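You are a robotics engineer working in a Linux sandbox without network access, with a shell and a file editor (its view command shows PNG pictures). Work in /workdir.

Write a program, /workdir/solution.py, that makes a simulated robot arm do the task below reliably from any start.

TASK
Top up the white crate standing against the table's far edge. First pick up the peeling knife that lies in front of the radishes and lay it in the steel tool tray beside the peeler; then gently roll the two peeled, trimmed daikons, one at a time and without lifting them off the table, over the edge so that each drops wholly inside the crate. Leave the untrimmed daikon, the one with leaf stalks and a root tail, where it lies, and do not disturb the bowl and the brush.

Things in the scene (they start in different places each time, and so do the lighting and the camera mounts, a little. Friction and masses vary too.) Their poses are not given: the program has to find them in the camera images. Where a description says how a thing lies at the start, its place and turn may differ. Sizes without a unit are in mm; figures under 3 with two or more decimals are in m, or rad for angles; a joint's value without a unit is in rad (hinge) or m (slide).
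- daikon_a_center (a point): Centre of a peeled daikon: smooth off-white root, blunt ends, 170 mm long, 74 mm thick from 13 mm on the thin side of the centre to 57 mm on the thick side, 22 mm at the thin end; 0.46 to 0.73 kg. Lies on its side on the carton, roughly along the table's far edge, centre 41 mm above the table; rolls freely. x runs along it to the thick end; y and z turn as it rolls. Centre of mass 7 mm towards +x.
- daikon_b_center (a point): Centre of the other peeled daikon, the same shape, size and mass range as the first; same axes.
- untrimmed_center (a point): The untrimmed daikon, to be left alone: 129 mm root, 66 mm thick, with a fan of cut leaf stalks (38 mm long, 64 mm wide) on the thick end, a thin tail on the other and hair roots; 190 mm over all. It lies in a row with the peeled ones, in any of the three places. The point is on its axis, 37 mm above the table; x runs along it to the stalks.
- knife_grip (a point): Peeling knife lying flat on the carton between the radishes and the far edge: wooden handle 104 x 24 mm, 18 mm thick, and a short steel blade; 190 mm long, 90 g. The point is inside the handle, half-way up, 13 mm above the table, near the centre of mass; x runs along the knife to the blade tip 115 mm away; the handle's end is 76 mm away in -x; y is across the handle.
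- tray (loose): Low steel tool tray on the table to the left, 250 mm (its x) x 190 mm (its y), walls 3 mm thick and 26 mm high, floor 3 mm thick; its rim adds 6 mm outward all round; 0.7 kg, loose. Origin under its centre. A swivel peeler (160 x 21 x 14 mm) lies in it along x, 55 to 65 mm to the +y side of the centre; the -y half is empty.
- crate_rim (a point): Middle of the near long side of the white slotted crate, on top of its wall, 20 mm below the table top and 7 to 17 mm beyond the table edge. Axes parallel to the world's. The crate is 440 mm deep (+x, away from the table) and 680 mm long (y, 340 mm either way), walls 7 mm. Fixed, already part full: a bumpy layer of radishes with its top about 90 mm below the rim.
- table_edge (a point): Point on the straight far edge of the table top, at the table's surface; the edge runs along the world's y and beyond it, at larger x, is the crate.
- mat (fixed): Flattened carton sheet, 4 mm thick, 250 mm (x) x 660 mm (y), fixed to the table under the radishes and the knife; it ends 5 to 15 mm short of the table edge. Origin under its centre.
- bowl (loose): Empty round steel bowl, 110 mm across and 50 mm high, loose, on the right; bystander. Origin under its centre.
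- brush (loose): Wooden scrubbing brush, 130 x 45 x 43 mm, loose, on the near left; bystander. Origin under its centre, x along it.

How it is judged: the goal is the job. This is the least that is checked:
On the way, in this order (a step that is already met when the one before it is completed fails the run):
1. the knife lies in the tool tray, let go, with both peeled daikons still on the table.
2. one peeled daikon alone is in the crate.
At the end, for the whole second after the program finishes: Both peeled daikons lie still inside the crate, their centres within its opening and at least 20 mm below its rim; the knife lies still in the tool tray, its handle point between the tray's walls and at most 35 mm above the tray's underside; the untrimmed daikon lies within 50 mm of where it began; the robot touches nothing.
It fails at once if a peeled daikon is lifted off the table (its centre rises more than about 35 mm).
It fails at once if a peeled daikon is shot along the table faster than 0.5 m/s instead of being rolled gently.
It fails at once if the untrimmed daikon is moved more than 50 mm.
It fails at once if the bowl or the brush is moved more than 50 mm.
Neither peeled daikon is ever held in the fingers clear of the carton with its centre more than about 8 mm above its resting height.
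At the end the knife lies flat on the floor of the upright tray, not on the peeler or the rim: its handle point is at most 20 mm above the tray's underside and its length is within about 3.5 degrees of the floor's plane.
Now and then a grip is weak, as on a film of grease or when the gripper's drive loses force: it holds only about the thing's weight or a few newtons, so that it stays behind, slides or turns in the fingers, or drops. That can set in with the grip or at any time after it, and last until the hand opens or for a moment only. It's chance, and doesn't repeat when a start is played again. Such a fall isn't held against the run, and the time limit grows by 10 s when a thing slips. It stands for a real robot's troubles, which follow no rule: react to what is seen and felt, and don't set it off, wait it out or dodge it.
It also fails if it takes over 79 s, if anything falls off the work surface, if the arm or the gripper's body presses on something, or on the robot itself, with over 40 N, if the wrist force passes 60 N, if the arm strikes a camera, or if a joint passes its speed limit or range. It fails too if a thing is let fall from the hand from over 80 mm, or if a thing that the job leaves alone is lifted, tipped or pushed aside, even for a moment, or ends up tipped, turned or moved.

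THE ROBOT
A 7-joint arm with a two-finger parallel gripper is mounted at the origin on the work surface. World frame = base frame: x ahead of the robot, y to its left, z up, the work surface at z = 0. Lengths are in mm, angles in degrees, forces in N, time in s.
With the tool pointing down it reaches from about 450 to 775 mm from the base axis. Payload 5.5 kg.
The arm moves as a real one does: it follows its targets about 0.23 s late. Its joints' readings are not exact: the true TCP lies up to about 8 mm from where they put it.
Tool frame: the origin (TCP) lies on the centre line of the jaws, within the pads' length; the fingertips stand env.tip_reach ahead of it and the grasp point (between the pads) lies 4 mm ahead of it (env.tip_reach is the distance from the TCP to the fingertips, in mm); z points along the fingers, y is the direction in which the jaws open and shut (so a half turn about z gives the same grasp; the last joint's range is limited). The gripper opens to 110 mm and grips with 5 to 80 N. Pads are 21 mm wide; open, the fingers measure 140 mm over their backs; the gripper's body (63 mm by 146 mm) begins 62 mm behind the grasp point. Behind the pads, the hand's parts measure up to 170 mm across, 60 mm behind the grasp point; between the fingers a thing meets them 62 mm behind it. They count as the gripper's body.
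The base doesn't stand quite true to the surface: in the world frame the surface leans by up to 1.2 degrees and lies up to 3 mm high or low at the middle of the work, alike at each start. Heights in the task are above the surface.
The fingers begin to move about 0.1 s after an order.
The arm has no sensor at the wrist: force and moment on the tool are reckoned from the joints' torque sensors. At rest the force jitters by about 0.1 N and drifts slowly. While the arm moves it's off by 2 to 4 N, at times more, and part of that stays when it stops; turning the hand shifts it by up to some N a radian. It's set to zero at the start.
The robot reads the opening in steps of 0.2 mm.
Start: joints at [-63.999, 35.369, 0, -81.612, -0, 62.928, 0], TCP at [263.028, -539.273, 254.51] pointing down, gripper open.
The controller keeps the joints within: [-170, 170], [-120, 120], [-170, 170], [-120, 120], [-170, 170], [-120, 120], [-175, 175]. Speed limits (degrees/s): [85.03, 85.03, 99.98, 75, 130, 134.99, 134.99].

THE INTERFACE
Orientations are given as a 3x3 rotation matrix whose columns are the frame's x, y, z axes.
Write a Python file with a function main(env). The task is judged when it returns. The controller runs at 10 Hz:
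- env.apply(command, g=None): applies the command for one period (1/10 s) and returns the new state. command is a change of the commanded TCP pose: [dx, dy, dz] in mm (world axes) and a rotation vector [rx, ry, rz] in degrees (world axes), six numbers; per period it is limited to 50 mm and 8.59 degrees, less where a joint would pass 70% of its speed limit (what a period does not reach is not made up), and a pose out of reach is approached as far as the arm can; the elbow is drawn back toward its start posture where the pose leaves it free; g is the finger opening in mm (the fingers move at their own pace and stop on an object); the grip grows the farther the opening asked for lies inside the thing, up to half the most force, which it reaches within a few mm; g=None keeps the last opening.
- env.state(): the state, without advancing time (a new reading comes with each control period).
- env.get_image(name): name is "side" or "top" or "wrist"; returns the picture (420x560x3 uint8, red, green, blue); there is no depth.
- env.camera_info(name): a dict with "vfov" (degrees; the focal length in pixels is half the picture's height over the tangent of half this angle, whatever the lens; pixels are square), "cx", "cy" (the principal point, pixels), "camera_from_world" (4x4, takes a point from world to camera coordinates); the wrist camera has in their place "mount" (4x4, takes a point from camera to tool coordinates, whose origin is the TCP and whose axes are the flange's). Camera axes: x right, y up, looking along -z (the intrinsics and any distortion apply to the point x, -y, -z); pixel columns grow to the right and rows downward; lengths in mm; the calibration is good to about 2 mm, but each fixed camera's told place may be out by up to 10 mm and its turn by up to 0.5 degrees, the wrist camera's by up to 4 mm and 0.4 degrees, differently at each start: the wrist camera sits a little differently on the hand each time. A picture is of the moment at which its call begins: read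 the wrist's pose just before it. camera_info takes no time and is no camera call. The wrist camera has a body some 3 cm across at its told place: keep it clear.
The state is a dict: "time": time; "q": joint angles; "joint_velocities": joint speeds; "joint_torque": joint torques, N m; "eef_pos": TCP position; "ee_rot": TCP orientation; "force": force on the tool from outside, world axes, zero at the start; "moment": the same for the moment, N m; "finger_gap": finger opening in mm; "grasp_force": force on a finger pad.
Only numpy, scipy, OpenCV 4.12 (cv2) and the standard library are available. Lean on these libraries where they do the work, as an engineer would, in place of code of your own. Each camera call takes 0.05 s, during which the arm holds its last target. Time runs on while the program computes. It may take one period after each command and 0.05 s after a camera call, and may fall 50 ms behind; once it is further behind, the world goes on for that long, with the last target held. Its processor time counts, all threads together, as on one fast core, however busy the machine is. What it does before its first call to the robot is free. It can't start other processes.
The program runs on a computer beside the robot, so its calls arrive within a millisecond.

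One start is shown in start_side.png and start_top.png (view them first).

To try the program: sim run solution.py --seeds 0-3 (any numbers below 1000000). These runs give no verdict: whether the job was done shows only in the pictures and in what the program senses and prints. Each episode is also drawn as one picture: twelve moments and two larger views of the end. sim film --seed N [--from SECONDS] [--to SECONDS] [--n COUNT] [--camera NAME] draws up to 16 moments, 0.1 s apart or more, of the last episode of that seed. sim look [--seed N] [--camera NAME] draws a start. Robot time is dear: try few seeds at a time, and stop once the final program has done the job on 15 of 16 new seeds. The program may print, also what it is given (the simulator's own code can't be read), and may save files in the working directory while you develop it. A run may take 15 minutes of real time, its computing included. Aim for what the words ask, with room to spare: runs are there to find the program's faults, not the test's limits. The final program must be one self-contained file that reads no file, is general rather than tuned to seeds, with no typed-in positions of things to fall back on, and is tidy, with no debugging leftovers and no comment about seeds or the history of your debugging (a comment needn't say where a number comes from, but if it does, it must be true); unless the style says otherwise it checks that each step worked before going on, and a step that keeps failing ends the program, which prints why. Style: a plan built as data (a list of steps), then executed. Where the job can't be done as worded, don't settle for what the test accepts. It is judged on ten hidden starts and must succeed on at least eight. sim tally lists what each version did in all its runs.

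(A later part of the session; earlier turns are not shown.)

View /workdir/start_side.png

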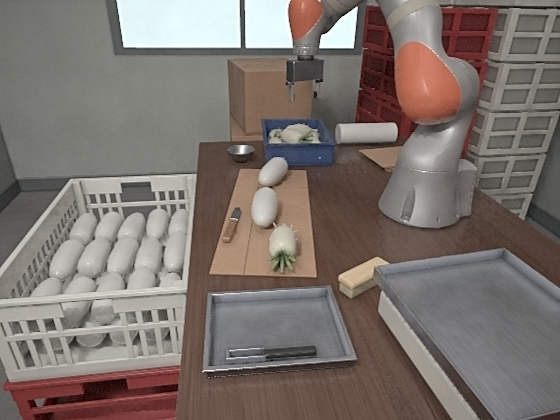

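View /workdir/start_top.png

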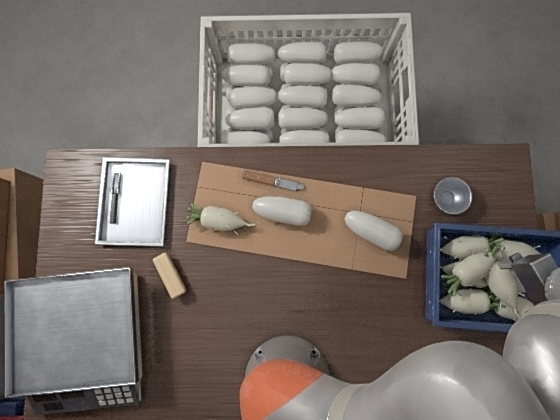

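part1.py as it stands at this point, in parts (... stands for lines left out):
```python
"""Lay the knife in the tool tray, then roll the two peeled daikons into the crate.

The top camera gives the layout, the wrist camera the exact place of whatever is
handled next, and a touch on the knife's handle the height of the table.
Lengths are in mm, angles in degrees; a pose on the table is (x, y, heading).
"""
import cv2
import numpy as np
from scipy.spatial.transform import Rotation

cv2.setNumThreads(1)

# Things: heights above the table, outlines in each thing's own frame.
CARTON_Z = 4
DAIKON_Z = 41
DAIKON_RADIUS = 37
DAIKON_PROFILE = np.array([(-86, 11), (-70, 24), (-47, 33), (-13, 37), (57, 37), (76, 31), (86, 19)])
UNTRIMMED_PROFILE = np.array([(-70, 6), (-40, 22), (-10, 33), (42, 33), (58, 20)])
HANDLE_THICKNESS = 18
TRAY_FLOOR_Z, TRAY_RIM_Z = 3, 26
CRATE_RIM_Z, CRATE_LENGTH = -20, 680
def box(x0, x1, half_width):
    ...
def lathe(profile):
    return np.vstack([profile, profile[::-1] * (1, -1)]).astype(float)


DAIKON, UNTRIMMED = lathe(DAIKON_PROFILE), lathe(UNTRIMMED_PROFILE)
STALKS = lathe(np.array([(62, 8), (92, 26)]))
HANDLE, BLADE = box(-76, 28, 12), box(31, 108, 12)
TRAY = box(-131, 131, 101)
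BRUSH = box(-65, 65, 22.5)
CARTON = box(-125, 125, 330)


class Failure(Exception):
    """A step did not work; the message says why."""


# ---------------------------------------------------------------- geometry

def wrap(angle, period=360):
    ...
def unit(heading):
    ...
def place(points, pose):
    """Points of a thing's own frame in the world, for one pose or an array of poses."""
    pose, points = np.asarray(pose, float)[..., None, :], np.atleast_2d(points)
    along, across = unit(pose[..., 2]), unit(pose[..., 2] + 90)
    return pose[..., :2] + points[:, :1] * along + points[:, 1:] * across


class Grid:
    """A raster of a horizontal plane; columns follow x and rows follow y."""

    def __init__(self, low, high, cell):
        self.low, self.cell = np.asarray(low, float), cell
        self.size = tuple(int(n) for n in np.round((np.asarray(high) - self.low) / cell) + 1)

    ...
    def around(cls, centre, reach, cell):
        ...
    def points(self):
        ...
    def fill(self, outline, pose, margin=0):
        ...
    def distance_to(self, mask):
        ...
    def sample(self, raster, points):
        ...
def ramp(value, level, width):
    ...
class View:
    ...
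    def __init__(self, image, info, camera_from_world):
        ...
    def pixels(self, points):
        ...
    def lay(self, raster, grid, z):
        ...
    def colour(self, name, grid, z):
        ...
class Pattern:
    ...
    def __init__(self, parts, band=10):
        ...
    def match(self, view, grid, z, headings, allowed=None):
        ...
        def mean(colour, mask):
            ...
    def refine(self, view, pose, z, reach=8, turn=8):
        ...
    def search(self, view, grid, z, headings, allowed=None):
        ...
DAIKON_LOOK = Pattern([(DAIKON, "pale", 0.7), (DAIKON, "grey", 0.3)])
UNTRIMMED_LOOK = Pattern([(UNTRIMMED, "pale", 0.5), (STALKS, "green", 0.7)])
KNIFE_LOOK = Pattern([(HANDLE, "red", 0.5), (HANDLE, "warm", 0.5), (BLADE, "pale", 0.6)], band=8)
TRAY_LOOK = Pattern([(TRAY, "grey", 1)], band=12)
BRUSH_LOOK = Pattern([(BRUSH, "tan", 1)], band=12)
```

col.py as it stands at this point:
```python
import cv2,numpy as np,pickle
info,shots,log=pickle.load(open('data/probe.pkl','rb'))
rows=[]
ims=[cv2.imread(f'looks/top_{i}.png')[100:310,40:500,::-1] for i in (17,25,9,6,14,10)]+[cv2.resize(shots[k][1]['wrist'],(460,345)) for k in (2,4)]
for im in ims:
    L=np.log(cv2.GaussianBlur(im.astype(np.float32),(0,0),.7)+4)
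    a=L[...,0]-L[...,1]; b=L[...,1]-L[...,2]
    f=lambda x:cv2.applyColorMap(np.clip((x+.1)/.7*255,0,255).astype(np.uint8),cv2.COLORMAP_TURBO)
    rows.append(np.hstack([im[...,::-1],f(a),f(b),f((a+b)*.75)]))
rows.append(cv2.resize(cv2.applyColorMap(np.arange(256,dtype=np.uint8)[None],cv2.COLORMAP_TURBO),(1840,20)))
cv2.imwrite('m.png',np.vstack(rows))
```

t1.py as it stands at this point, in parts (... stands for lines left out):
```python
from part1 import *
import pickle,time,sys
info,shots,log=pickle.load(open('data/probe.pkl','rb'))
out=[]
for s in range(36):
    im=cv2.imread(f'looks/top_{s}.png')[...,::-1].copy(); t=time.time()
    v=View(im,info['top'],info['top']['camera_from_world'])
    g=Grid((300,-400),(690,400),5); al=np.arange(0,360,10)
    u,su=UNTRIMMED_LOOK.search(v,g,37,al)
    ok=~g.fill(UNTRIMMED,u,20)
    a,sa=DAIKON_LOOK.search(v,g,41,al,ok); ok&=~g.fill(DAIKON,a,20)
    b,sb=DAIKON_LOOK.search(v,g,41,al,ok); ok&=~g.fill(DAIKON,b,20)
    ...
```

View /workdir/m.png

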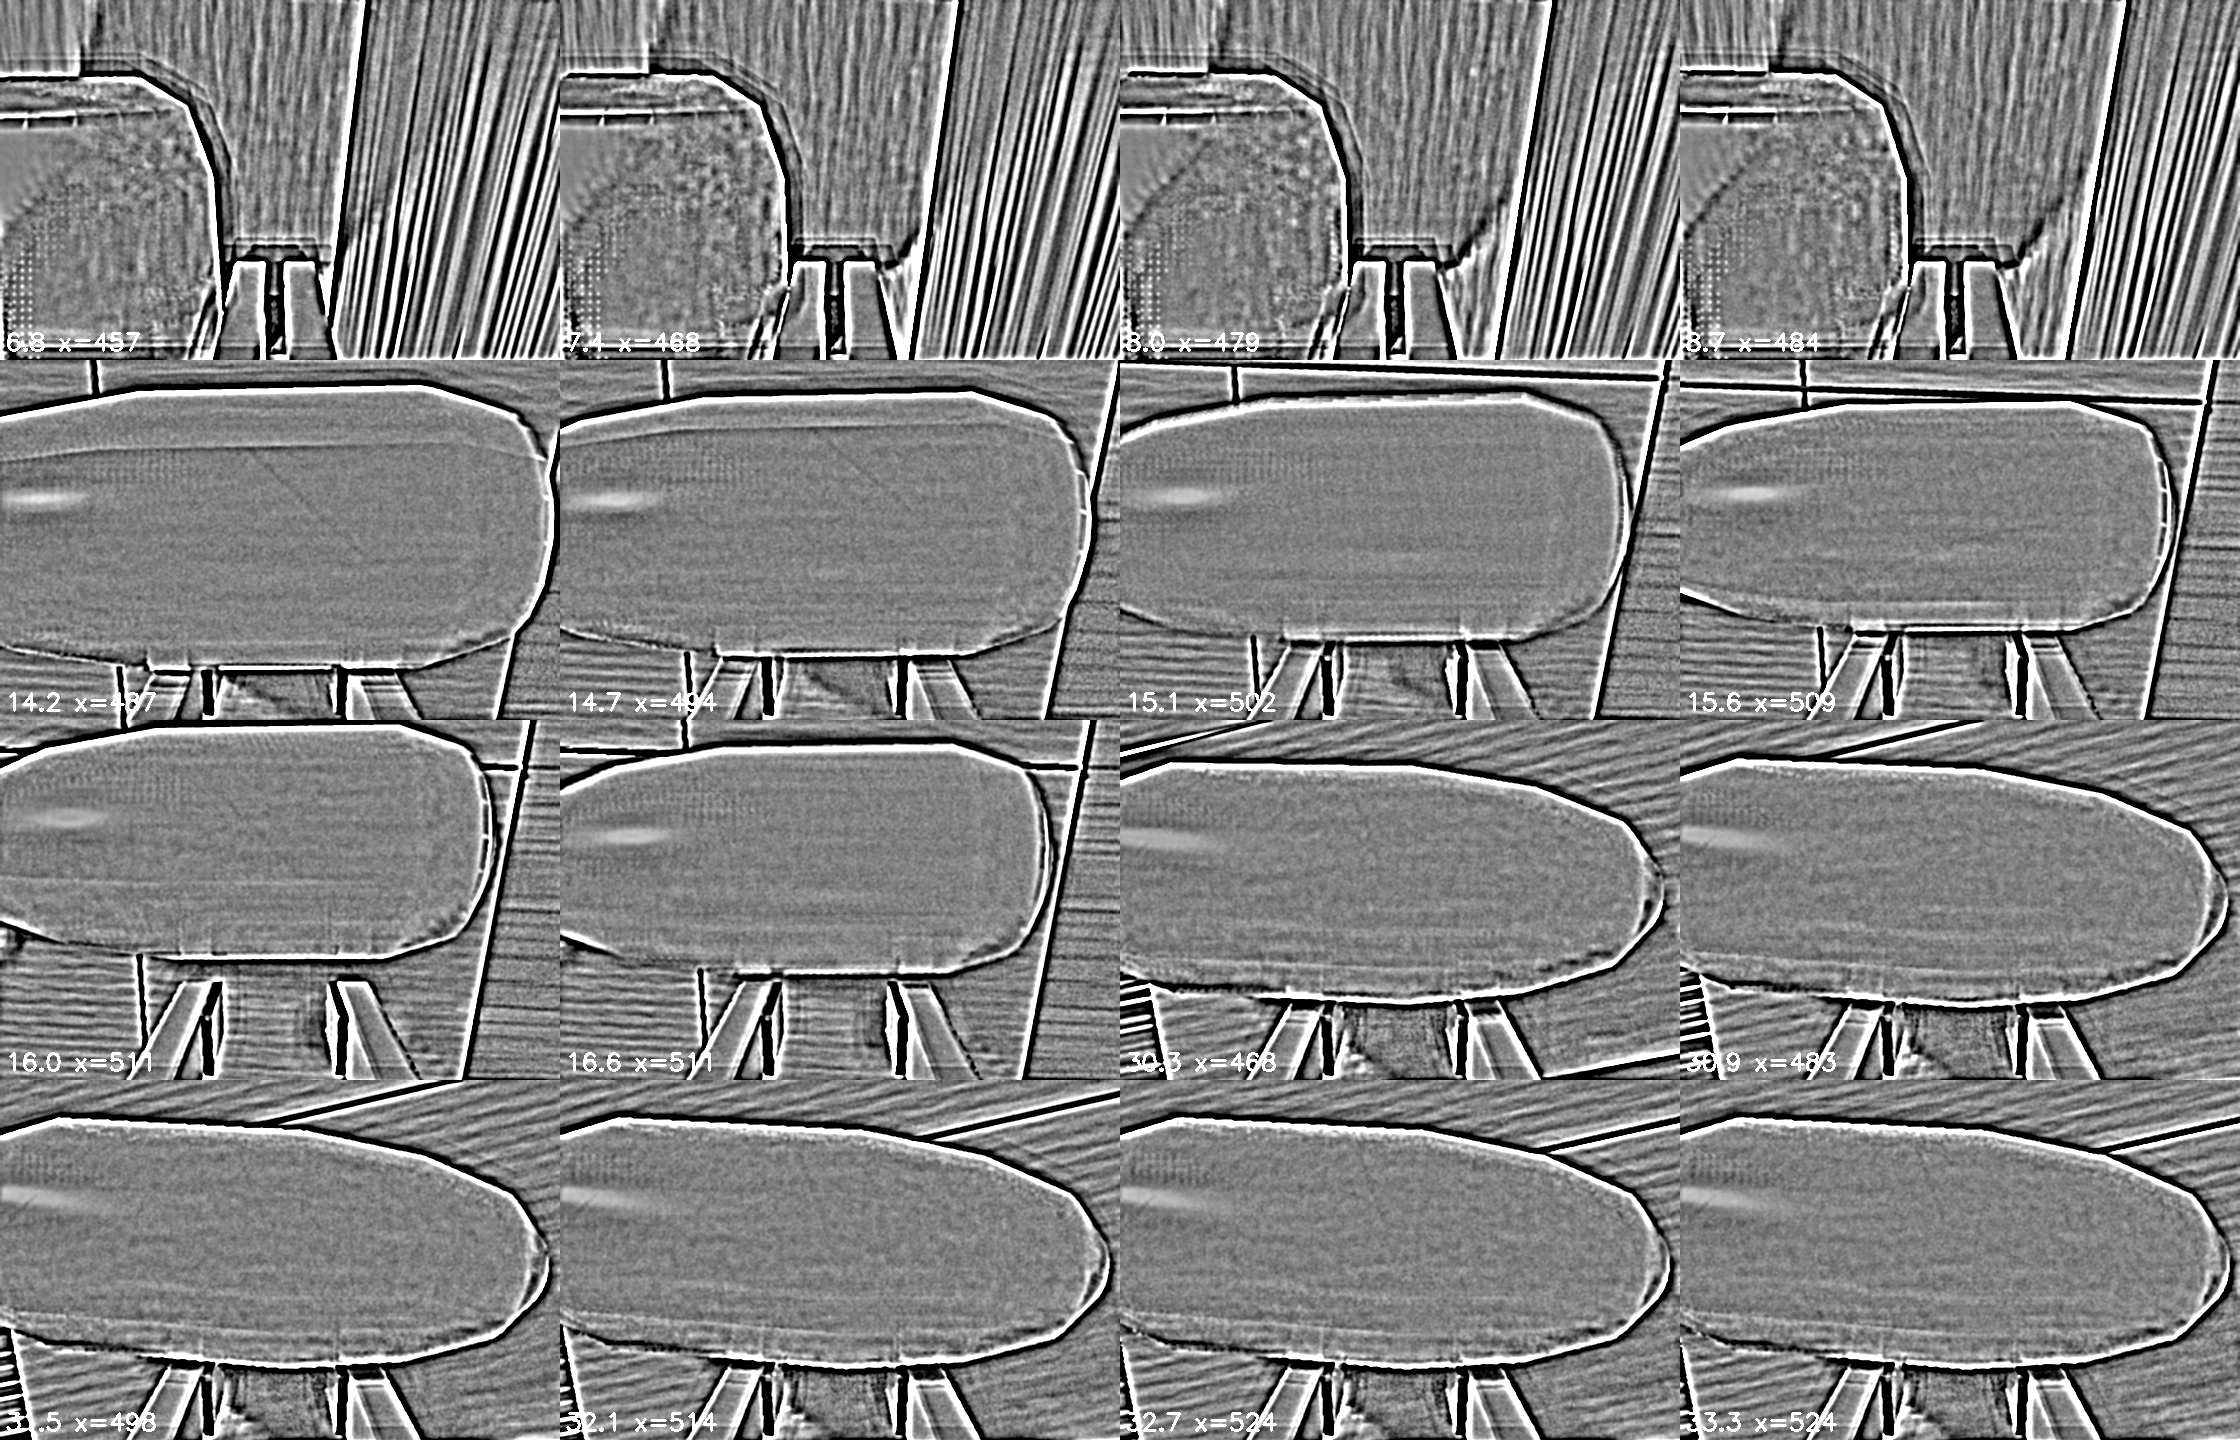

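```bash
cd /workdir; cat > solution.py <<'E'
"""Lay the knife in the tool tray, then roll the two peeled daikons into the crate.

The top camera gives the layout, the wrist camera the exact place of whatever is
handled next, and a touch on the knife's handle the height of the table.

The fingers grip a daikon's skin so well that a level push only slides it. It is
therefore rolled with strokes that rise as fast as they advance. A daikon that
does not face a clear lane into the crate is first swivelled on the carton.

Lengths are in mm, angles in degrees; a pose on the table is (x, y, heading).
"""
from collections import Counter, namedtuple
from itertools import product

import cv2
import numpy as np
from scipy.ndimage import uniform_filter1d
from scipy.spatial.transform import Rotation

cv2.setNumThreads(1)


def box(x0, x1, half_width):
    return np.array([(x0, -half_width), (x1, -half_width), (x1, half_width), (x0, half_width)], float)


def lathe(*profile):
    profile = np.array(profile, float)
    return np.vstack([profile, profile[::-1] * (1, -1)])


# Heights above the table.
CARTON_Z, HANDLE_TOP_Z, DAIKON_Z, UNTRIMMED_Z = 4, 22, 41, 37
TRAY_FLOOR_Z, TRAY_RIM_Z, CRATE_RIM_Z = 3, 26, -20

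# Outlines, each in the thing's own frame.
DAIKON = lathe((-86, 11), (-70, 24), (-47, 33), (-13, 37), (57, 37), (76, 31), (86, 19))
UNTRIMMED = lathe((-70, 6), (-40, 22), (-10, 33), (42, 33), (58, 20))
STALKS = lathe((62, 8), (92, 26))
HANDLE, BLADE, KNIFE = box(-76, 28, 12), box(31, 108, 12), box(-76, 115, 13)
TRAY = box(-131, 131, 101)
DAIKON_RADIUS, CRATE_HALF_LENGTH = 37, 340

# Discs (x, y, radius) that cover a thing, for clearance tests.
DAIKON_DISCS = np.array([(-67, 0, 22), (-48, 0, 32), (-30, 0, 35), (-13, 0, 37), (10, 0, 37), (33, 0, 37), (53, 0, 38)])
KNIFE_DISCS = np.array([(x, 0, 13) for x in range(-65, 106, 17)])

# The robot.
PAD_WIDTH, FINGER_THICKNESS, WIDE_OPEN = 21, 15, 110
SHOULDER_Z, UPPER_ARM, FOREARM, WRIST_TO_TIP = 360, 420, 400, 283
MIN_WRIST_RADIUS = 424
JOINT_SPEEDS = 0.62 * np.array([85, 85, 75, 135])   # joints 1, 2, 4 and 7
MAX_TURN_SPEED, MAX_WRIST_TURN = 78, 158
PERIOD = 0.1
FORCE_LIMIT = 30
TABLE_SLOPE = np.array([0.0, 0.0])

# Heights of the fingertips above the table.
SEARCH_Z, LOOK_Z, CLEAR_Z, CARRY_Z, SWIVEL_Z = 260, 150, 98, 110, 26
STROKE_LOW_Z, STROKE_HIGH_Z = 13, 72

# Handling.
KNIFE_GRIP_DEPTH = 12       # of the fingertips below the handle's top
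KNIFE_IN_TRAY_Y = -28
TOUCH_SPEED, SWIVEL_SPEED, STROKE_SPEED = 6, 90, 170
SWIVEL_GRIP = 10
STROKE_GAP, STROKE_ALONG, STROKE_BEHIND = 40, 14, 9
DROP_LIMIT, DROP_SPACING = 200, 205   # from the crate's middle; between the two daikons


class Failure(Exception):
    """A step did not work; the message says why."""


# ---------------------------------------------------------------- geometry

def wrap(angle, period=360):
    return (angle + period / 2) % period - period / 2


def unit(heading):
    return np.stack([np.cos(np.radians(heading)), np.sin(np.radians(heading))], -1)


def bearing(point):
    return np.degrees(np.arctan2(point[..., 1], point[..., 0]))


def place(points, pose):
    """Points of a thing's own frame in the world, for one pose or an array of poses."""
    pose, points = np.asarray(pose, float)[..., None, :], np.atleast_2d(points)
    along, across = unit(pose[..., 2]), unit(pose[..., 2] + 90)
    return pose[..., :2] + points[:, :1] * along + points[:, 1:2] * across


def local(points, pose):
    """World points in the frame of a thing."""
    return (points - pose[:2]) @ np.stack([unit(pose[2]), unit(pose[2] + 90)], 1)


def finger_discs(along, gap):
    return np.array([(along + x, side * (gap + FINGER_THICKNESS) / 2, 9) for x in (-5, 5) for side in (-1, 1)])


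class Grid:
    """A raster of a horizontal plane; columns follow x and rows follow y."""

    def __init__(self, low, high, cell):
        self.low, self.cell = np.asarray(low, float), cell
        self.size = tuple(int(n) for n in np.round((np.asarray(high) - self.low) / cell) + 1)
        self.high = self.low + cell * (np.array(self.size) - 1)

    @classmethod
    def around(cls, centre, reach, cell):
        return cls(np.asarray(centre[:2]) - reach, np.asarray(centre[:2]) + reach, cell)

    def points(self):
        return self.low + self.cell * np.dstack(np.meshgrid(*map(np.arange, self.size)))

    def fill(self, outline, pose, margin=0):
        corners = np.round((place(outline, pose) - self.low) / self.cell * 16).astype(np.int32)
        mask = cv2.fillPoly(np.zeros(self.size[::-1], np.uint8), [corners], 1, shift=4)
        return self.distance_to(mask) <= margin if margin else mask > 0

    def distance_to(self, mask):
        return self.cell * cv2.distanceTransform((mask == 0).astype(np.uint8), cv2.DIST_L2, 5)

    def sample(self, raster, points):
        index = ((points - self.low) / self.cell + 0.5).astype(int)
        return raster[index[..., 1].clip(0, self.size[1] - 1), index[..., 0].clip(0, self.size[0] - 1)]


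TABLE = Grid((200, -560), (800, 720), 2)


# ---------------------------------------------------------------- vision

def ramp(value, level, width):
    return np.clip((value - level) / width, -1, 1)


def projection(image, info, camera_from_world):
    focal = image.shape[0] / 2 / np.tan(np.radians(info["vfov"] / 2))
    return np.array([[focal, 0, -info["cx"]], [0, -focal, -info["cy"]], [0, 0, -1]]) @ camera_from_world[:3]


def project(matrix, points):
    projected = np.c_[points, np.ones(len(points))] @ matrix.T
    return projected[:, :2] / projected[:, 2:]


class View:
    """One picture as colour evidence (positive yes, negative no, zero unseen) to lay on a plane.

    Logarithms of colour ratios are used, which shadows and brightness barely change.
    """

    def __init__(self, image, matrix):
        self.matrix = matrix
        r, g, b = cv2.split(cv2.log(cv2.GaussianBlur(image.astype(np.float32), (0, 0), 0.7) + 4))
        red, yellow, warm = r - g, g - b, r - b
        self.seen = np.ones_like(r)
        self.colours = {
            "pale": -ramp(warm, 0.26, 0.08),
            "white": -ramp(warm, 0.14, 0.06),
            "green": ramp(yellow - red, 0.2, 0.08),
            "tan": np.minimum(ramp(yellow, 0.19, 0.04), ramp(red, 0.12, 0.04)),
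            "steel": -ramp(red, 0.1, 0.1),
            "red": ramp(red, 0.28, 0.15),
            "warm": ramp(warm, 0.5, 0.22),
            "bright": g,
        }

    def hide(self, points, margin=0):
        """Mark the outline of these points in space as unseen."""
        hull = cv2.convexHull(project(self.matrix, points).astype(np.int32))
        cv2.fillPoly(self.seen, [hull], 0)
        if margin:
            cv2.polylines(self.seen, [hull], True, 0, 2 * margin)

    def colour(self, name, grid, z):
        plane = np.array([[grid.cell, 0, grid.low[0]], [0, grid.cell, grid.low[1]], [0, 0, z], [0, 0, 1]])
        return cv2.warpPerspective(self.colours[name] * self.seen, self.matrix @ plane, grid.size,
                                   flags=cv2.WARP_INVERSE_MAP | cv2.INTER_LINEAR)


class Pattern:
    """A thing's look at height z: parts (outline, colour, weight) that stand out from a band around them."""

    def __init__(self, parts, z, min_score, band=10, reversible=False):
        self.z, self.min_score, self.reversible = z, min_score, reversible
        self.reach = max(np.linalg.norm(outline, axis=1).max() for outline, _, _ in parts) + band
        self.stamp = Grid.around((0, 0), np.ceil(self.reach), 1)
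        masks = [self.stamp.fill(outline, (0, 0, 0)) for outline, _, _ in parts]
        self.kernels = {}
        for mask, (_, colour, weight) in zip(masks, parts):
            around = (self.stamp.distance_to(mask) <= band) & ~np.any(masks, axis=0)
            self.kernels[colour] = (weight / 2 * (mask / mask.sum() - around / around.sum())).astype(np.float32)

    def match(self, view, grid, headings, allowed=None):
        """The best pose with its origin in the grid, and its score: near 1 for a clear sighting."""
        half = int(np.ceil(self.reach / grid.cell))
        wide = Grid(grid.low - half * grid.cell, grid.high + half * grid.cell, grid.cell)
        pairs = [(view.colour(colour, wide, self.z), cv2.GaussianBlur(kernel, (0, 0), 0.6 * grid.cell) * grid.cell ** 2)
                 for colour, kernel in self.kernels.items()]
        best_pose, best_score = None, -np.inf
        for heading in headings:
            turn = cv2.getRotationMatrix2D(tuple(-self.stamp.low), -float(heading), 1 / grid.cell)
            turn[:, 2] += half + self.stamp.low
            score = sum(cv2.matchTemplate(layer, cv2.warpAffine(kernel, turn, (2 * half + 1,) * 2), cv2.TM_CCORR)
                        for layer, kernel in pairs)
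            _, peak, _, at = cv2.minMaxLoc(score, None if allowed is None else allowed.astype(np.uint8))
            if peak > best_score:
                best_pose, best_score = np.r_[grid.low + grid.cell * np.array(at), wrap(heading)], peak
        return best_pose, best_score

    def find(self, view, grid, headings, allowed=None):
        """The thing's pose, searched coarsely and then finely, or None if it is not there."""
        rough, _ = self.match(view, grid, headings, allowed)
        ways = (0, 180) if self.reversible else (0,)
        pose, _ = self.match(view, Grid.around(rough, 12.5, 2.5), rough[2] + np.add.outer(ways, np.arange(-6, 7, 3)).ravel())
        pose, score = self.match(view, Grid.around(pose, 3, 1), pose[2] + np.arange(-2, 3))
        return pose if score >= self.min_score else None


DAIKON_LOOK = Pattern([(DAIKON, "pale", 0.7), (DAIKON, "white", 0.3)], DAIKON_Z, 0.55, reversible=True)
UNTRIMMED_LOOK = Pattern([(UNTRIMMED, "pale", 0.5), (STALKS, "green", 0.7)], UNTRIMMED_Z, 0.4)
KNIFE_LOOK = Pattern([(HANDLE, "red", 0.5), (HANDLE, "warm", 0.5), (BLADE, "pale", 0.6)], 18, 0.25, band=8)
TRAY_LOOK = Pattern([(TRAY, "steel", 1)], TRAY_RIM_Z, 0.25, band=14)
ANY_HEADING = np.arange(0, 360, 12)


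def beyond(edge):
    """Corners of the space past the table's edge."""
    return np.array([(x, y, 0) for x in (edge - 2, edge + 300) for y in (-900, 900)])


def find_edge(view):
    grid = Grid((550, -400), (850, 400), 2)
    wood = view.colour("pale", grid, 0) < 0
    return grid.low[0] + grid.cell * np.argmax(np.cumsum(wood.mean(axis=0) - 0.4))


def find_crate(view, edge):
    """The y of the crate's middle, from the two bright end walls."""
    grid = Grid((edge + 40, -560), (edge + 380, 560), 2)
    rise = uniform_filter1d(np.gradient(np.median(view.colour("bright", grid, CRATE_RIM_Z), axis=1)), 5)
    spans = range(CRATE_HALF_LENGTH - 6, CRATE_HALF_LENGTH + 16)
    _, middle = max((np.minimum(rise[:-n], -rise[n:]).max(), np.minimum(rise[:-n], -rise[n:]).argmax() + n / 2)
                    for n in spans)
    return grid.low[1] + grid.cell * middle


def find_carton(view):
    tan = cv2.morphologyEx((view.colour("tan", TABLE, CARTON_Z) > 0).astype(np.uint8), cv2.MORPH_OPEN, np.ones((5, 5)))
    _, labels, stats, _ = cv2.connectedComponentsWithStats(tan)
    pieces = 1 + np.flatnonzero(stats[1:, cv2.CC_STAT_AREA] * TABLE.cell ** 2 > 12000)
    if not len(pieces):
        raise Failure("the carton is not in sight")
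    corners = cv2.boxPoints(cv2.minAreaRect(TABLE.points()[np.isin(labels, pieces)].astype(np.float32)))
    return TABLE.fill(corners, (0, 0, 0))


class Scene:
    """Where things lie. Poses are in the arm's frame; `shift` leads there from the top camera's."""

    def __init__(self, view):
        self.shift = np.zeros(2)
        self.edge = find_edge(view)
        self.crate = find_crate(view, self.edge)
        view.hide(beyond(self.edge))
        self.carton = find_carton(view)
        corners = TABLE.points()[self.carton]
        grid = Grid(corners.min(axis=0), corners.max(axis=0), 6)
        free = TABLE.sample(self.carton, grid.points())
        self.poses = {}
        for name, look, outline in (("untrimmed", UNTRIMMED_LOOK, UNTRIMMED), ("daikon a", DAIKON_LOOK, DAIKON),
                                    ("daikon b", DAIKON_LOOK, DAIKON), ("knife", KNIFE_LOOK, HANDLE)):
            self.add(name, look.find(view, grid, ANY_HEADING, free))
            free &= ~grid.fill(outline, self.poses[name], 8)
        self.add("tray", TRAY_LOOK.find(view, Grid((300, 250), (self.edge, 750), 8), np.arange(-48, 49, 8)))
        self.clutter = self.find_clutter(view)
        self.first_seen = {name: pose.copy() for name, pose in self.poses.items()}
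        self.drops = []

    def add(self, name, pose):
        if pose is None:
            raise Failure(f"the top camera does not show the {name}")
        self.poses[name] = pose

    def find_clutter(self, view):
        """All that must not be touched: what is neither wood nor carton, and the light wooden brush."""
        colour = {name: view.colour(name, TABLE, UNTRIMMED_Z) for name in ("pale", "green", "bright")}
        off_carton = TABLE.distance_to(self.carton) > 14
        brush = off_carton & (colour["bright"] > np.median(colour["bright"][self.carton]) - 0.15)
        clutter = (colour["pale"] > np.where(off_carton, 0.5, -0.8)) | (colour["green"] > 0.3) | brush
        clutter &= TABLE.points()[..., 0] < self.edge - 25
        clutter &= ~TABLE.fill(KNIFE, self.poses["knife"] - np.r_[self.parallax(view), 0], 7)
        for name in self.daikons():
            clutter &= ~TABLE.fill(DAIKON, self.poses[name], 8)
        return clutter | TABLE.fill(UNTRIMMED, self.poses["untrimmed"]) | TABLE.fill(TRAY, self.poses["tray"])

    def parallax(self, view):
        """How far the knife seems displaced on the plane of the radishes' axes."""
        camera = np.linalg.solve(view.matrix[:, :3], -view.matrix[:, 3])
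        return (self.poses["knife"][:2] - camera[:2]) * (UNTRIMMED_Z - BLADE_Z) / camera[2]

    def daikons(self):
        return [name for name in self.poses if name.startswith("daikon")]

    def update(self, name, pose):
        """Record a close look. The first one at an unmoved thing also corrects all the rest."""
        error = pose[:2] - self.poses[name][:2]
        if self.first_seen.pop(name, None) is not None and (name == "knife" or np.linalg.norm(error) < 9):
            self.shift += error
            self.edge += error[0]
            self.crate += error[1]
            for other in self.first_seen:
                self.poses[other][:2] += error
        self.poses[name] = pose

    def on_carton(self, points):
        return TABLE.sample(self.carton, points - self.shift)

    def clearance(self, moving):
        """A function giving the room between discs at some poses and everything but the moving thing."""
        blocked = self.clutter.copy()
        for name in self.daikons():
            if name != moving:
                blocked |= TABLE.fill(DAIKON, self.poses[name] - np.r_[self.shift, 0])
        distance = TABLE.distance_to(blocked)
        return lambda discs, poses: (TABLE.sample(distance, place(discs, poses) - self.shift) - discs[:, 2]).min(axis=-1)


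# ---------------------------------------------------------------- planning

Swivel = namedtuple("Swivel", "cost along gap path")


def shortfall(room, wanted):
    return np.maximum(wanted - room, 0)


def stroke_start(daikon):
    """The hand's pose behind a daikon, facing the way it will roll."""
    heading = wrap(daikon[..., 2] + 90, 180)
    behind = DAIKON_RADIUS + PAD_WIDTH / 2 + STROKE_BEHIND
    spot = daikon[..., :2] + STROKE_ALONG * unit(daikon[..., 2]) - behind * unit(heading)
    return np.concatenate([spot, heading[..., None]], axis=-1)


def drop_spot(scene, daikon):
    """Where a daikon rolling straight on crosses the edge, measured from the crate's middle."""
    heading = wrap(daikon[..., 2] + 90, 180)
    return daikon[..., 1] + (scene.edge + 20 - daikon[..., 0]) * np.tan(np.radians(heading)) - scene.crate


def lane_cost(scene, name, poses, room, slack=0.0):
    """How poor a start each pose is for rolling into the crate; infinite if it will not do.

    Slack, from 0 to 1, gives up part of the margins kept for a daikon that veers.
    """
    hand, drop = stroke_start(poses), drop_spot(scene, poses)
    travel = np.c_[scene.edge - poses[:, 0], drop + scene.crate - poses[:, 1], np.zeros(len(poses))]
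    share = np.linspace(0, 1, 9)
    lane = room(DAIKON_DISCS, poses[:, None] + share[:, None] * travel[:, None])
    fingers = room(finger_discs(0, STROKE_GAP), hand)
    usable = ((lane >= (1 - 0.6 * slack) * np.minimum(8 + 40 * share, 22)).all(axis=1) & (fingers > 6)
              & (abs(hand[:, 2]) <= 14 + 16 * slack) & (abs(drop) <= DROP_LIMIT + 28 * slack)
              & (np.linalg.norm(hand[:, :2], axis=1) > 400 - 10 * slack))
    cost = 3 * abs(hand[:, 2]) + 2 * shortfall(lane.min(axis=1), 30) + shortfall(-abs(drop), 40 - DROP_LIMIT)
    for earlier in scene.drops:
        usable &= abs(drop - earlier) >= DROP_SPACING - 35 * slack
    for other in set(scene.daikons()) - {name}:
        side = np.sign(scene.poses[other][1] - scene.poses[name][1])
        left_over = side * drop + DROP_SPACING
        usable &= left_over <= DROP_LIMIT - 15 + 40 * slack
        cost += shortfall(side * (scene.poses[other][1] - scene.crate), left_over)
    return np.where(usable, cost, np.inf)


def can_roll(scene, name, slack):
    return np.isfinite(lane_cost(scene, name, scene.poses[name][None], scene.clearance(name), slack)[0])


def plan_swivel(scene, name):
    """The cheapest grip and path (a straight shift, then a turning one) to the start of a lane, or None."""
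    start, room = scene.poses[name], scene.clearance(name)
    goals = np.array(list(product(start[0] + np.arange(-30, 166, 15), start[1] + np.arange(-195, 196, 15),
                                  np.add.outer((-90, 90), (-8, 0, 8)).ravel())))
    goals[:, 2] = start[2] + wrap(goals[:, 2] - start[2])
    goals = goals[(goals[:, 0] < max(scene.edge - 80, start[0] + 1)) & (abs(goals[:, 2] - start[2]) < 135)]
    supported = scene.on_carton(place([(-13, 0), (45, 0)], goals)).all(axis=-1)
    goal_cost = lane_cost(scene, name, goals, room) + abs(goals[:, 2] - start[2]) + 150 * ~supported
    rough = goal_cost + np.linalg.norm(goals[:, :2] - start[:2], axis=1)
    best = np.argsort(rough)[:min(np.isfinite(rough).sum(), 240):3]
    if not len(best):
        return None
    goals, goal_cost = goals[best], goal_cost[best]

    vias = np.tile(start, (25, 1))
    vias[1:, :2] += [length * unit(way) for length in (30, 70) for way in start[2] + np.arange(0, 360, 30)]
    first = start + np.linspace(0, 1, 7)[:, None] * (vias - start)[:, None]
    second = vias[:, None, None] + np.linspace(0, 1, 13)[1:, None] * (goals - vias[:, None])[:, :, None]
    paths = np.concatenate([np.broadcast_to(first[:, None], second.shape[:2] + first.shape[1:]), second], axis=2)
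    moves = np.diff(paths, axis=2)
    strides = np.linalg.norm(moves[..., :2], axis=-1)
    body = room(DAIKON_DISCS, paths[:, :, 1:])
    cost = goal_cost + strides.sum(axis=-1) + ((strides + abs(moves[..., 2])) * shortfall(body, 18) ** 2).sum(axis=-1) / 40
    cost += 3 * (strides * ~scene.on_carton(paths[:, :, 1:, :2])).sum(axis=-1)
    cost[body.min(axis=-1) < min(room(DAIKON_DISCS, start) - 1.5, 7)] = np.inf
    cost[paths[..., 0].max(axis=-1) > max(scene.edge - 70, start[0] + 1)] = np.inf
    order = np.argsort(cost, axis=None)[:40]
    paths, cost = paths.reshape(-1, *paths.shape[2:])[order], cost.ravel()[order]

    options = []
    for along, gap in product(range(-35, 51, 7), (83, 88, 96)):
        entry = min(room(finger_discs(along, gap), start), (gap - 2 * DAIKON_RADIUS) / 2)
        if entry >= 2:
            ending = room(finger_discs(along, gap), paths[:, -1])
            fingers = np.minimum(room(finger_discs(along, 2 * DAIKON_RADIUS), paths).min(axis=-1), ending)
            total = (cost + abs(along - 14) + 4 * shortfall(along, -10) + 3 * shortfall(entry, 10) ** 2
                     + shortfall(fingers, 12) ** 2 + np.where(fingers < 2, np.inf, 0)
                     + 2 * shortfall(np.linalg.norm(place((along, 0), start)), MIN_WRIST_RADIUS))
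            options.append(Swivel(total.min(), along, gap, paths[total.argmin()][[0, 6, -1]]))
    return min((option for option in options if np.isfinite(option.cost)), key=lambda option: option.cost, default=None)


def plan_knife_grip(scene):
    """Where along the handle to grip, the opening to go in with, and a shift out from under any neighbour."""
    knife, room = scene.poses["knife"], scene.clearance("knife")

    def cost(grip):
        entry = min(room(finger_discs(*grip), knife), grip[1] / 2 - 12)
        return abs(grip[0]) + 2 * shortfall(entry, 10) ** 2

    along, gap = min(product(range(-44, 17, 4), (32, 36, 40, 46)), key=cost)
    shifts = np.array([(0, 0, 0)] + [(*(length * unit(way)), 0) for length in (10, 25) for way in range(0, 360, 30)])
    discs = np.vstack([KNIFE_DISCS, finger_discs(along, 24)])
    costs = np.linalg.norm(shifts, axis=1) + 8 * (shortfall(room(discs, knife + shifts), 5)
                                                  + shortfall(room(discs, knife + shifts / 2), 0))
    return along, gap, shifts[costs.argmin(), :2]


# ---------------------------------------------------------------- the robot

def tool_frame(pose):
    """Orientation for a hand pose (x, y, z, yaw): straight down, but leaning where the wrist cannot come so near."""
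    lean = np.arcsin(shortfall(np.hypot(*pose[:2]), MIN_WRIST_RADIUS) / WRIST_TO_TIP)
    return (Rotation.from_rotvec(lean * np.r_[unit(bearing(pose) + 90), 0])
            * Rotation.from_euler("yz", (180, pose[3]), degrees=True))


def main_joints(poses):
    """Joints 1, 2, 4 and 7 for hand poses, near enough to pace a move by."""
    radius = np.maximum(np.hypot(poses[:, 0], poses[:, 1]), MIN_WRIST_RADIUS)
    height = poses[:, 2] + WRIST_TO_TIP - SHOULDER_Z
    elbow = np.arccos(np.clip((radius ** 2 + height ** 2 - UPPER_ARM ** 2 - FOREARM ** 2) / (2 * UPPER_ARM * FOREARM), -1, 1))
    shoulder = np.arctan2(radius, height) - np.arctan2(FOREARM * np.sin(elbow), UPPER_ARM + FOREARM * np.cos(elbow))
    return np.c_[bearing(poses), np.degrees(shoulder), np.degrees(elbow), bearing(poses) - poses[:, 3]]


class Arm:
    """Moves the fingertips through poses (x, y, height above the table, yaw) and takes wrist pictures.

    At yaw 0 the jaws open along y and the wrist camera is on the far side of the hand.
    """

    def __init__(self, env):
        self.env, self.state = env, env.state()
        self.info = env.camera_info("wrist")
        self.mount = np.array(self.info["mount"])
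        self.table = np.r_[TABLE_SLOPE, -TABLE_SLOPE[0] * 550]
        self.adopt_reading()
        self.pose = np.r_[self.tip(), bearing(-self.state["ee_rot"][:, 0])]

    def adopt_reading(self):
        self.target, self.frame = np.array(self.state["eef_pos"]), Rotation.from_matrix(self.state["ee_rot"])

    def table_z(self, point):
        return self.table @ (point[0], point[1], 1)

    def tip(self):
        tip = self.state["eef_pos"] + self.env.tip_reach * self.state["ee_rot"][:, 2]
        return tip - (0, 0, self.table_z(tip))

    def step(self, pose, gap=None):
        frame = tool_frame(pose)
        target = pose[:3] + (0, 0, self.table_z(pose)) - frame.apply((0, 0, self.env.tip_reach))
        self.state = self.env.apply(np.r_[target - self.target, (frame * self.frame.inv()).as_rotvec(degrees=True)], gap)
        self.pose, self.target, self.frame = np.array(pose, float), target, frame

    def wait(self, periods, gap=None):
        for _ in range(periods):
            self.step(self.pose, gap)

    def trajectory(self, waypoints, speed):
        """One pose per period along straight legs, as fast as the speed and the joints allow."""
        corners = np.vstack([self.pose, waypoints])
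        poses = np.vstack([np.linspace(a, b, 20) for a, b in zip(corners, corners[1:])])
        moves = np.diff(poses, axis=0)
        times = np.r_[0, np.cumsum(np.max([np.linalg.norm(moves[:, :3], axis=1) / speed, abs(moves[:, 3]) / MAX_TURN_SPEED,
                                           (abs(np.diff(main_joints(poses), axis=0)) / JOINT_SPEEDS).max(axis=1)], axis=0))]
        ticks = np.linspace(0, times[-1], int(np.ceil(times[-1] / PERIOD)) + 1)[1:]
        return np.stack([np.interp(ticks, times, column) for column in poses.T], axis=1)

    def guard(self):
        if np.linalg.norm(self.state["force"]) > FORCE_LIMIT:
            self.step(np.r_[self.tip() + (0, 0, 12), self.pose[3]])
            self.wait(3)
            raise Failure("the hand met something unexpected")

    def move(self, *waypoints, speed=400, gap=None, watch=None):
        for pose in self.trajectory(waypoints, speed):
            self.step(pose, gap)
            self.guard()
            if watch:
                watch()

    def settle(self, within=1.0):
        """Wait for the arm to catch up, and make up any motion that the controller cut short."""
        for _ in range(20):
            if np.linalg.norm(self.state["eef_pos"] - self.target) < within:
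                return
            if abs(self.state["joint_velocities"]).max() < 0.4 and np.linalg.norm(self.state["eef_pos"] - self.target) > 2:
                self.adopt_reading()
            self.wait(1)
            self.guard()
        raise Failure("the arm does not reach its pose")

    def at_height(self, z):
        return np.r_[self.pose[:2], z, self.pose[3]]

    def travel(self, pose, gap=None, watch=None):
        """Go to a pose by way of a height that clears the radishes."""
        risen = self.at_height(max(self.pose[2], CLEAR_Z))
        self.move(risen, watch=watch)
        self.move(pose, gap=gap, watch=watch)

    def touch(self, lowest, force):
        """Creep down until the fingertips or what they hold press on something; their height then, or None."""
        self.settle(0.7)
        unloaded = self.state["force"][2]
        while self.pose[2] > lowest:
            self.step(self.pose - (0, 0, TOUCH_SPEED * PERIOD, 0))
            if self.state["force"][2] - unloaded > force:
                height = self.tip()[2]
                self.step(self.at_height(height + 2))
                return height
        return None

    def nearest_yaw(self, spots, headings):
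        """Yaws for gripping across things at these spots, the same way round throughout, with the least turning."""
        options = [headings + half_turn for half_turn in range(-540, 541, 180)]
        options = [yaws for yaws in options if (abs(yaws - bearing(spots)) < MAX_WRIST_TURN).all()]
        if not options:
            raise Failure("the wrist cannot turn far enough")
        return min(options, key=lambda yaws: abs(yaws[0] - self.pose[3]) + abs(yaws[-1]))

    def picture(self):
        """The wrist camera's picture, with the matrix that projects tool coordinates into it."""
        self.state = self.env.state()
        image = self.env.get_image("wrist")
        return image, projection(image, self.info, np.linalg.inv(self.mount))

    def calibrate_camera(self):
        """Correct the camera's place from where the dark stripe of the shut pads ends in its picture."""
        image, matrix = self.picture()
        corner = np.array([-PAD_WIDTH / 2, 0, self.env.tip_reach])
        column, row = expected = project(matrix, [corner])[0]
        column, row, reach = int(column), int(row), 18
        grey = np.log(image.mean(axis=2) + 4)
        found_column = column - reach + uniform_filter1d(grey[row + reach:row + 2 * reach].mean(axis=0), 17)[column - reach:column + reach].argmin()
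        fall = np.diff(grey[row - reach:row + reach, found_column - 5:found_column + 6].mean(axis=1))
        found = np.array([found_column, row - reach + uniform_filter1d(fall, 2).argmin()])
        metres_per_pixel = (matrix @ np.r_[corner, 1])[2] / np.linalg.norm(np.cross(matrix[0, :3], matrix[2, :3]))
        self.mount[:3, 3] -= self.mount[:3, :2] @ ((found - expected) * (1, -1) * metres_per_pixel)

    def view(self):
        """A wrist picture in table coordinates, with the hand's own parts marked as unseen."""
        image, matrix = self.picture()
        view = View(image, matrix)
        inner = self.state["finger_gap"] / 2
        for side in (-1, 1):
            view.hide(np.array(list(product((-PAD_WIDTH / 2, PAD_WIDTH / 2), (side * inner, side * (inner + FINGER_THICKNESS)),
                                            (-58, self.env.tip_reach)))), margin=6)
        view.seen[int(0.81 * len(image)):] = 0
        tool, table = np.eye(4), np.eye(4)
        tool[:3, :3], tool[:3, 3] = self.state["ee_rot"], self.state["eef_pos"]
        table[2, [0, 1, 3]] = self.table
        view.matrix = matrix @ np.linalg.inv(tool) @ table
        return view


# ---------------------------------------------------------------- the steps

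class Job:
    """The steps of the plan. Each checks its own result and raises Failure if it is wrong."""

    def __init__(self, env):
        self.env, self.arm = env, Arm(env)
        self.scene = None
        self.levelled = False
        self.knife_lost = False
        self.knife_along = 0
        self.daikon = None

    def survey(self):
        info, image = self.env.camera_info("top"), self.env.get_image("top")
        self.scene = Scene(View(image, projection(image, info, info["camera_from_world"])))

    def look_from(self, spot, z, yaw):
        self.arm.travel(np.r_[spot[:2], z, yaw], gap=WIDE_OPEN)
        self.arm.settle(12)
        view = self.arm.view()
        view.hide(beyond(self.scene.edge))
        return view

    # The knife.

    def knife_yaw(self):
        knife = self.scene.poses["knife"]
        return self.arm.nearest_yaw(knife[None, :2], knife[2:])[0]

    def approach_knife(self):
        pose = np.r_[self.scene.poses["knife"][:2], LOOK_Z, self.knife_yaw()]
        self.arm.move(np.r_[(self.arm.pose[:2] + pose[:2]) / 2, self.arm.pose[2], (self.arm.pose[3] + pose[3]) / 2], pose, gap=0)
        self.arm.calibrate_camera()
        self.arm.wait(3, WIDE_OPEN)

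    def locate_knife(self, z, reach, turn):
        knife = self.scene.poses["knife"]
        view = self.look_from(knife, z, self.knife_yaw())
        pose = KNIFE_LOOK.find(view, Grid.around(knife, reach, 4), knife[2] + np.arange(-turn, turn + 1, 8))
        if pose is None:
            raise Failure("the knife is not in sight")
        self.scene.update("knife", pose)

    def knife_lies_in_tray(self):
        """Whether all of it is over the free floor, between the walls and short of the peeler."""
        corners = local(place(KNIFE, self.scene.poses["knife"]), self.scene.poses["tray"])
        return (abs(corners[:, 0]) < 120).all() and (corners[:, 1] > -91).all() and (corners[:, 1] < 40).all()

    def check_knife_held(self):
        if not 14 < self.arm.state["finger_gap"] < 31:
            self.scene.poses["knife"][:2] = self.arm.tip()[:2]
            self.scene.poses["knife"][2] = self.arm.pose[3] + self.knife_turn
            raise Failure("the knife is not in the fingers")

    def pick_knife(self):
        arm, scene = self.arm, self.scene
        if self.knife_lost:
            self.locate_knife(SEARCH_Z, 160, 176)
        self.knife_lost = True
        self.locate_knife(LOOK_Z, 28, 8)
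        knife = scene.poses["knife"]
        self.knife_along, gap, shift = plan_knife_grip(scene)
        spot, yaw = place((self.knife_along, 0), knife)[0], self.knife_yaw()
        self.knife_turn = knife[2] - yaw

        propped = scene.clearance("knife")(KNIFE_DISCS, knife) < -4
        doubt = 11 if not self.levelled else 35 if propped else 4
        arm.move(np.r_[spot, CLEAR_Z, yaw], np.r_[spot, HANDLE_TOP_Z + doubt, yaw], speed=220, gap=0)
        top = arm.touch(HANDLE_TOP_Z - (8 if self.levelled else 14), 3)
        if top is None:
            raise Failure("the knife's handle was not felt")
        if not self.levelled:
            arm.table[2] += top - HANDLE_TOP_Z
            arm.pose[2] -= top - HANDLE_TOP_Z
            top, self.levelled = HANDLE_TOP_Z, True

        arm.wait(1)
        arm.wait(3, gap)
        arm.move(arm.at_height(top - KNIFE_GRIP_DEPTH), speed=60)
        arm.settle(1.5)
        arm.wait(4, 0)
        self.check_knife_held()
        if shift.any():
            arm.move(arm.pose + (0, 0, 3, 0), arm.pose + (*shift, 3, 0), speed=50)
            arm.settle(3)
        arm.move(arm.at_height(CARRY_Z), speed=200, watch=self.check_knife_held)

    def lay_knife(self):
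        arm, scene = self.arm, self.scene
        tray = scene.poses["tray"]
        middle = place((0, KNIFE_IN_TRAY_Y), tray)[0]
        yaw = tray[2]
        heading = yaw + self.knife_turn
        knife = np.r_[middle - KNIFE[:, 0].mean() * unit(heading), heading]
        spot = place((self.knife_along, 0), knife)[0]
        resting = TRAY_FLOOR_Z + HANDLE_TOP_Z - CARTON_Z - KNIFE_GRIP_DEPTH
        arm.move(np.r_[spot, CARRY_Z, yaw], speed=300, watch=self.check_knife_held)
        arm.move(arm.at_height(resting + 9), speed=160, watch=self.check_knife_held)
        scene.poses["knife"] = knife
        arm.touch(resting - 4, 7)
        arm.wait(3, 44)
        self.locate_knife(LOOK_Z - 30, 40, 16)
        if not self.knife_lies_in_tray():
            raise Failure("the knife does not lie on the tray's free floor")

    # The daikons.

    def locate_daikon(self, view, grid, turn):
        """Update the daikon's pose from a view; False if it is not there."""
        scene = self.scene
        allowed = grid.points()[..., 0] < scene.edge + 15
        for name, pose in scene.poses.items():
            if name != self.daikon and name != "tray":
                allowed &= ~grid.fill(DAIKON, pose, 20)
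        pose = DAIKON_LOOK.find(view, grid, scene.poses[self.daikon][2] + np.arange(-turn, turn + 1, 10), allowed)
        if pose is not None:
            scene.update(self.daikon, pose)
        return pose is not None

    def inspect_daikon(self, yaw):
        daikon = self.scene.poses[self.daikon]
        view = self.look_from(daikon, LOOK_Z, yaw)
        if not self.locate_daikon(view, Grid.around(daikon, 60, 5), 30):
            raise Failure("the daikon is not where it was")

    def choose_daikon(self):
        """Take next the daikon that is easier to bring to a lane, or else the nearer."""
        def effort(name):
            way = np.linalg.norm(self.scene.poses[name][:2] - self.arm.pose[:2]) / 2
            if can_roll(self.scene, name, 0.2):
                return way
            swivel = plan_swivel(self.scene, name)
            return way + swivel.cost if swivel else np.inf

        names = self.scene.daikons()
        self.daikon = min(names, key=effort) if len(names) > 1 else names[0]

    def swivel_poses(self):
        swivel = plan_swivel(self.scene, self.daikon)
        if swivel is None:
            raise Failure("there is no room to turn the daikon")
        spots = place((swivel.along, 0), swivel.path)[:, 0]
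        return swivel, self.arm.nearest_yaw(spots, swivel.path[:, 2])

    def held_area(self):
        """How much of the held daikon the wrist camera sees, in mm^2; it changes if the daikon slips."""
        view = self.arm.view()
        hand = np.r_[self.arm.tip()[:2], bearing(-self.arm.state["ee_rot"][:, 0])]
        grid = Grid.around(hand, 110, 1)
        pale = (view.colour("pale", grid, DAIKON_Z) > 0.3) & grid.fill(box(15, 105, 42), hand)
        return cv2.connectedComponentsWithStats(pale.astype(np.uint8))[2][1:, cv2.CC_STAT_AREA].max(initial=0)

    def swivel(self, plan, yaws):
        """Take the daikon lightly between the pads and shift it along the path, its weight left on the carton."""
        arm = self.arm
        entry = np.r_[place((plan.along, 0), plan.path[0])[0], CLEAR_Z, yaws[0]]
        arm.move(entry, gap=plan.gap)
        arm.settle(6)
        arm.move(arm.at_height(SWIVEL_Z), speed=200)
        arm.settle(2)
        unloaded = arm.state["force"][2]
        gap = plan.gap
        while arm.state["grasp_force"] < 20 and gap > 55:
            gap -= 4
            arm.wait(1, gap)
        arm.wait(1)
        if not 62 < arm.state["finger_gap"] < 79:
            arm.wait(3, plan.gap)
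            raise Failure("the daikon is not between the fingers")
        gap = arm.state["finger_gap"]
        arm.wait(2, gap)

        path = np.vstack([np.linspace(a, b, 8)[1:] for a, b in zip(plan.path, plan.path[1:])])
        waypoints = np.c_[place((plan.along, 0), path)[:, 0], np.full(len(path), SWIVEL_Z), path[:, 2] - plan.path[0, 2] + yaws[0]]
        poses = arm.trajectory(waypoints, SWIVEL_SPEED, turn_speed=55)
        area, give = self.held_area(), 0
        try:
            for count, pose in enumerate([*poses, poses[-1], poses[-1], poses[-1]]):
                give = np.clip(give + 0.02 * (arm.state["force"][2] - unloaded - 2), -5, 3)
                gap += np.clip(0.008 * (arm.state["grasp_force"] - SWIVEL_GRIP), -0.2, 0.2)
                arm.step(pose + (0, 0, give, 0), gap)
                arm.guard()
                if count % 4 == 3 and abs(self.held_area() - area) > 450:
                    raise Failure("the daikon slipped in the fingers")
        finally:
            heading = plan.path[0, 2] + arm.pose[3] - yaws[0]
            self.scene.poses[self.daikon] = np.r_[arm.pose[:2] - plan.along * unit(heading), wrap(heading)]
            arm.wait(3, plan.gap)

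    def line_up_daikon(self):
        """Leave the daikon facing a clear lane into the crate, and the hand above it."""
        scene = self.scene
        if can_roll(scene, self.daikon, 0.2):
            self.inspect_daikon(stroke_start(scene.poses[self.daikon])[2])
            if can_roll(scene, self.daikon, 0.4):
                return
        self.inspect_daikon(self.swivel_poses()[1][0])
        self.swivel(*self.swivel_poses())
        self.inspect_daikon(stroke_start(scene.poses[self.daikon])[2])
        if not can_roll(scene, self.daikon, 0.7):
            raise Failure("the daikon does not face a clear lane")

    def stroke(self):
        """Roll the daikon on with one forward and upward stroke of both fingers against its flank."""
        arm = self.arm
        x, y, heading = stroke_start(self.scene.poses[self.daikon])
        forward = np.r_[unit(heading), 0, 0]
        arm.move((x, y, CLEAR_Z - 10, heading), gap=STROKE_GAP)
        arm.move(arm.at_height(STROKE_LOW_Z), speed=250)
        arm.settle(5)
        rise = STROKE_HIGH_Z - STROKE_LOW_Z
        flank = arm.pose + (STROKE_BEHIND - 3) * forward
        arm.move(flank, flank + 0.95 * rise * forward + (0, 0, rise, 0), speed=STROKE_SPEED)

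    def roll_daikon(self):
        scene = self.scene
        for _ in range(8):
            before = scene.poses[self.daikon].copy()
            drop, heading = drop_spot(scene, before), stroke_start(before)[2]
            self.stroke()
            if not self.follow_daikon(before, heading):
                del scene.poses[self.daikon]
                scene.drops.append(drop)
                return
            if not can_roll(scene, self.daikon, 1):
                raise Failure("the daikon veered out of its lane")
        raise Failure("the daikon does not go over the edge")

    def follow_daikon(self, before, heading):
        """Look along the lane, up to the edge, for the daikon; False if it has left the table."""
        spot = before[:2]
        while True:
            spot = spot + min(90, self.scene.edge - 50 - spot[0]) * unit(heading)
            view = self.look_from(spot, LOOK_Z, heading)
            if self.locate_daikon(view, Grid.around(spot, 110, 5), 50):
                return True
            if spot[0] > self.scene.edge - 70:
                return False

    def withdraw(self):
        self.arm.move(self.arm.at_height(SEARCH_Z))
        self.arm.settle(3)


# ---------------------------------------------------------------- the plan

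# After a failure the plan goes `back` so many steps; a step may fail `tries` times.
Step = namedtuple("Step", "name action back tries", defaults=(0, 3))

PLAN = [
    Step("survey the table", Job.survey),
    Step("approach the knife", Job.approach_knife),
    Step("pick up the knife", Job.pick_knife, tries=4),
    Step("lay the knife in the tray", Job.lay_knife, back=1),
    *[step for which in ("first", "second") for step in (
        Step(f"choose the {which} daikon", Job.choose_daikon),
        Step(f"line up the {which} daikon", Job.line_up_daikon, tries=4),
        Step(f"roll the {which} daikon into the crate", Job.roll_daikon, back=1),
    )],
    Step("withdraw", Job.withdraw),
]


def main(env):
    job, failures, index = Job(env), Counter(), 0
    while index < len(PLAN):
        step = PLAN[index]
        try:
            step.action(job)
            index += 1
        except Failure as failure:
            failures[step.name] += 1
            print(f"Could not {step.name}: {failure}.")
            if failures[step.name] >= step.tries:
                print("That step keeps failing; stopping.")
                return
            index -= step.back
    print("Done: the knife is in the tray and both peeled daikons went into the crate.")
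E
python3 - <<'E'
s=open('/workdir/solution.py').read()
s=s.replace("CARTON_Z, HANDLE_TOP_Z, DAIKON_Z, UNTRIMMED_Z = 4, 22, 41, 37","CARTON_Z, BLADE_Z, HANDLE_TOP_Z, DAIKON_Z, UNTRIMMED_Z = 4, 16, 22, 41, 37")
s=s.replace("def trajectory(self, waypoints, speed):","def trajectory(self, waypoints, speed, turn_speed=MAX_TURN_SPEED):").replace("abs(moves[:, 3]) / MAX_TURN_SPEED","abs(moves[:, 3]) / turn_speed")
s=s.replace("metres_per_pixel","mm_per_pixel")
open('/workdir/solution.py','w').write(s)
E
cat > t2.py <<'E'
from solution import *
import pickle,time,sys
info,shots,log=pickle.load(open('data/probe.pkl','rb'))
out=[]
seeds=range(int(sys.argv[1]),int(sys.argv[2]))
for s in seeds:
    im=cv2.imread(f'looks/top_{s}.png')[...,::-1].copy(); t=time.process_time()
    v=View(im,projection(im,info['top'],info['top']['camera_from_world']))
    try: sc=Scene(v)
    except Failure as e: print(s,e); continue
    t1=time.process_time()
    G=Grid((250,-480),(780,680),2)
    pl=np.array([[2,0,250],[0,2,-480],[0,0,37],[0,0,1.]])
    o=cv2.warpPerspective(im,v.matrix@pl,G.size,flags=cv2.WARP_INVERSE_MAP|1)
    o[TABLE.sample(sc.clutter,G.points()),0]=255
    def draw(ol,p,c): cv2.polylines(o,[np.int32((place(ol,p)-G.low)/2+.5)],True,c)
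    for n,ol in [('knife',KNIFE),('tray',TRAY),('daikon a',DAIKON),('daikon b',DAIKON)]: draw(ol,sc.poses[n],(0,255,255))
    draw(box(0,60,340),(sc.edge,sc.crate,0),(0,255,0))
    cs,_=cv2.findContours(TABLE.sample(sc.carton,G.points()).astype(np.uint8),0,2); cv2.drawContours(o,cs,-1,(0,0,0))
    kg=plan_knife_grip(sc); msg=f'{s} {t1-t:.2f}s edge {sc.edge} crate {sc.crate} knife {kg[0]} {kg[1]} {kg[2].round()}'
    def effort(n):
        way=np.linalg.norm(sc.poses[n][:2]-sc.poses['tray'][:2])/2
        if can_roll(sc,n,.2): return way
        w=plan_swivel(sc,n); return way+w.cost if w else np.inf
    for n in sorted(sc.daikons(),key=effort):
        p=sc.poses[n]
        if can_roll(sc,n,.2): msg+=' | direct'
        else:
            t=time.process_time(); w=plan_swivel(sc,n)
            if w is None: msg+=' | NONE'; continue
            msg+=f' | c{w.cost:.0f} s{w.along} g{w.gap} d{np.linalg.norm(np.diff(w.path[:,:2],axis=0),axis=1).round()} r{w.path[2,2]-w.path[0,2]:.0f} {time.process_time()-t:.2f}s'
            draw(DAIKON,w.path[1],(255,0,255)); p=w.path[2]; draw(DAIKON,p,(255,255,0))
            for q in place(finger_discs(w.along,w.gap),w.path[0]): cv2.circle(o,np.int32((q-G.low)/2),4,(0,0,255))
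        d=drop_spot(sc,p); cv2.line(o,np.int32((p[:2]-G.low)/2),np.int32(((sc.edge+20,d+sc.crate)-G.low)/2),(0,255,0) if not sc.drops else (0,0,255),2)
        sc.drops.append(d); del sc.poses[n]; msg+=f' drop {d:.0f}'
    print(msg)
    o=np.ascontiguousarray(o.transpose(1,0,2)[::-1,::-1,::-1]); cv2.putText(o,str(s),(5,20),0,.7,(0,255,255),2); out.append(o)
while len(out)%3: out.append(out[0]*0)
for j in range(0,len(out),18): cv2.imwrite(f'm{j//18}.png',np.vstack([np.hstack(out[k:k+3]) for k in range(j,min(j+18,len(out)),3)]))
E
python3 t2.py 0 36
```

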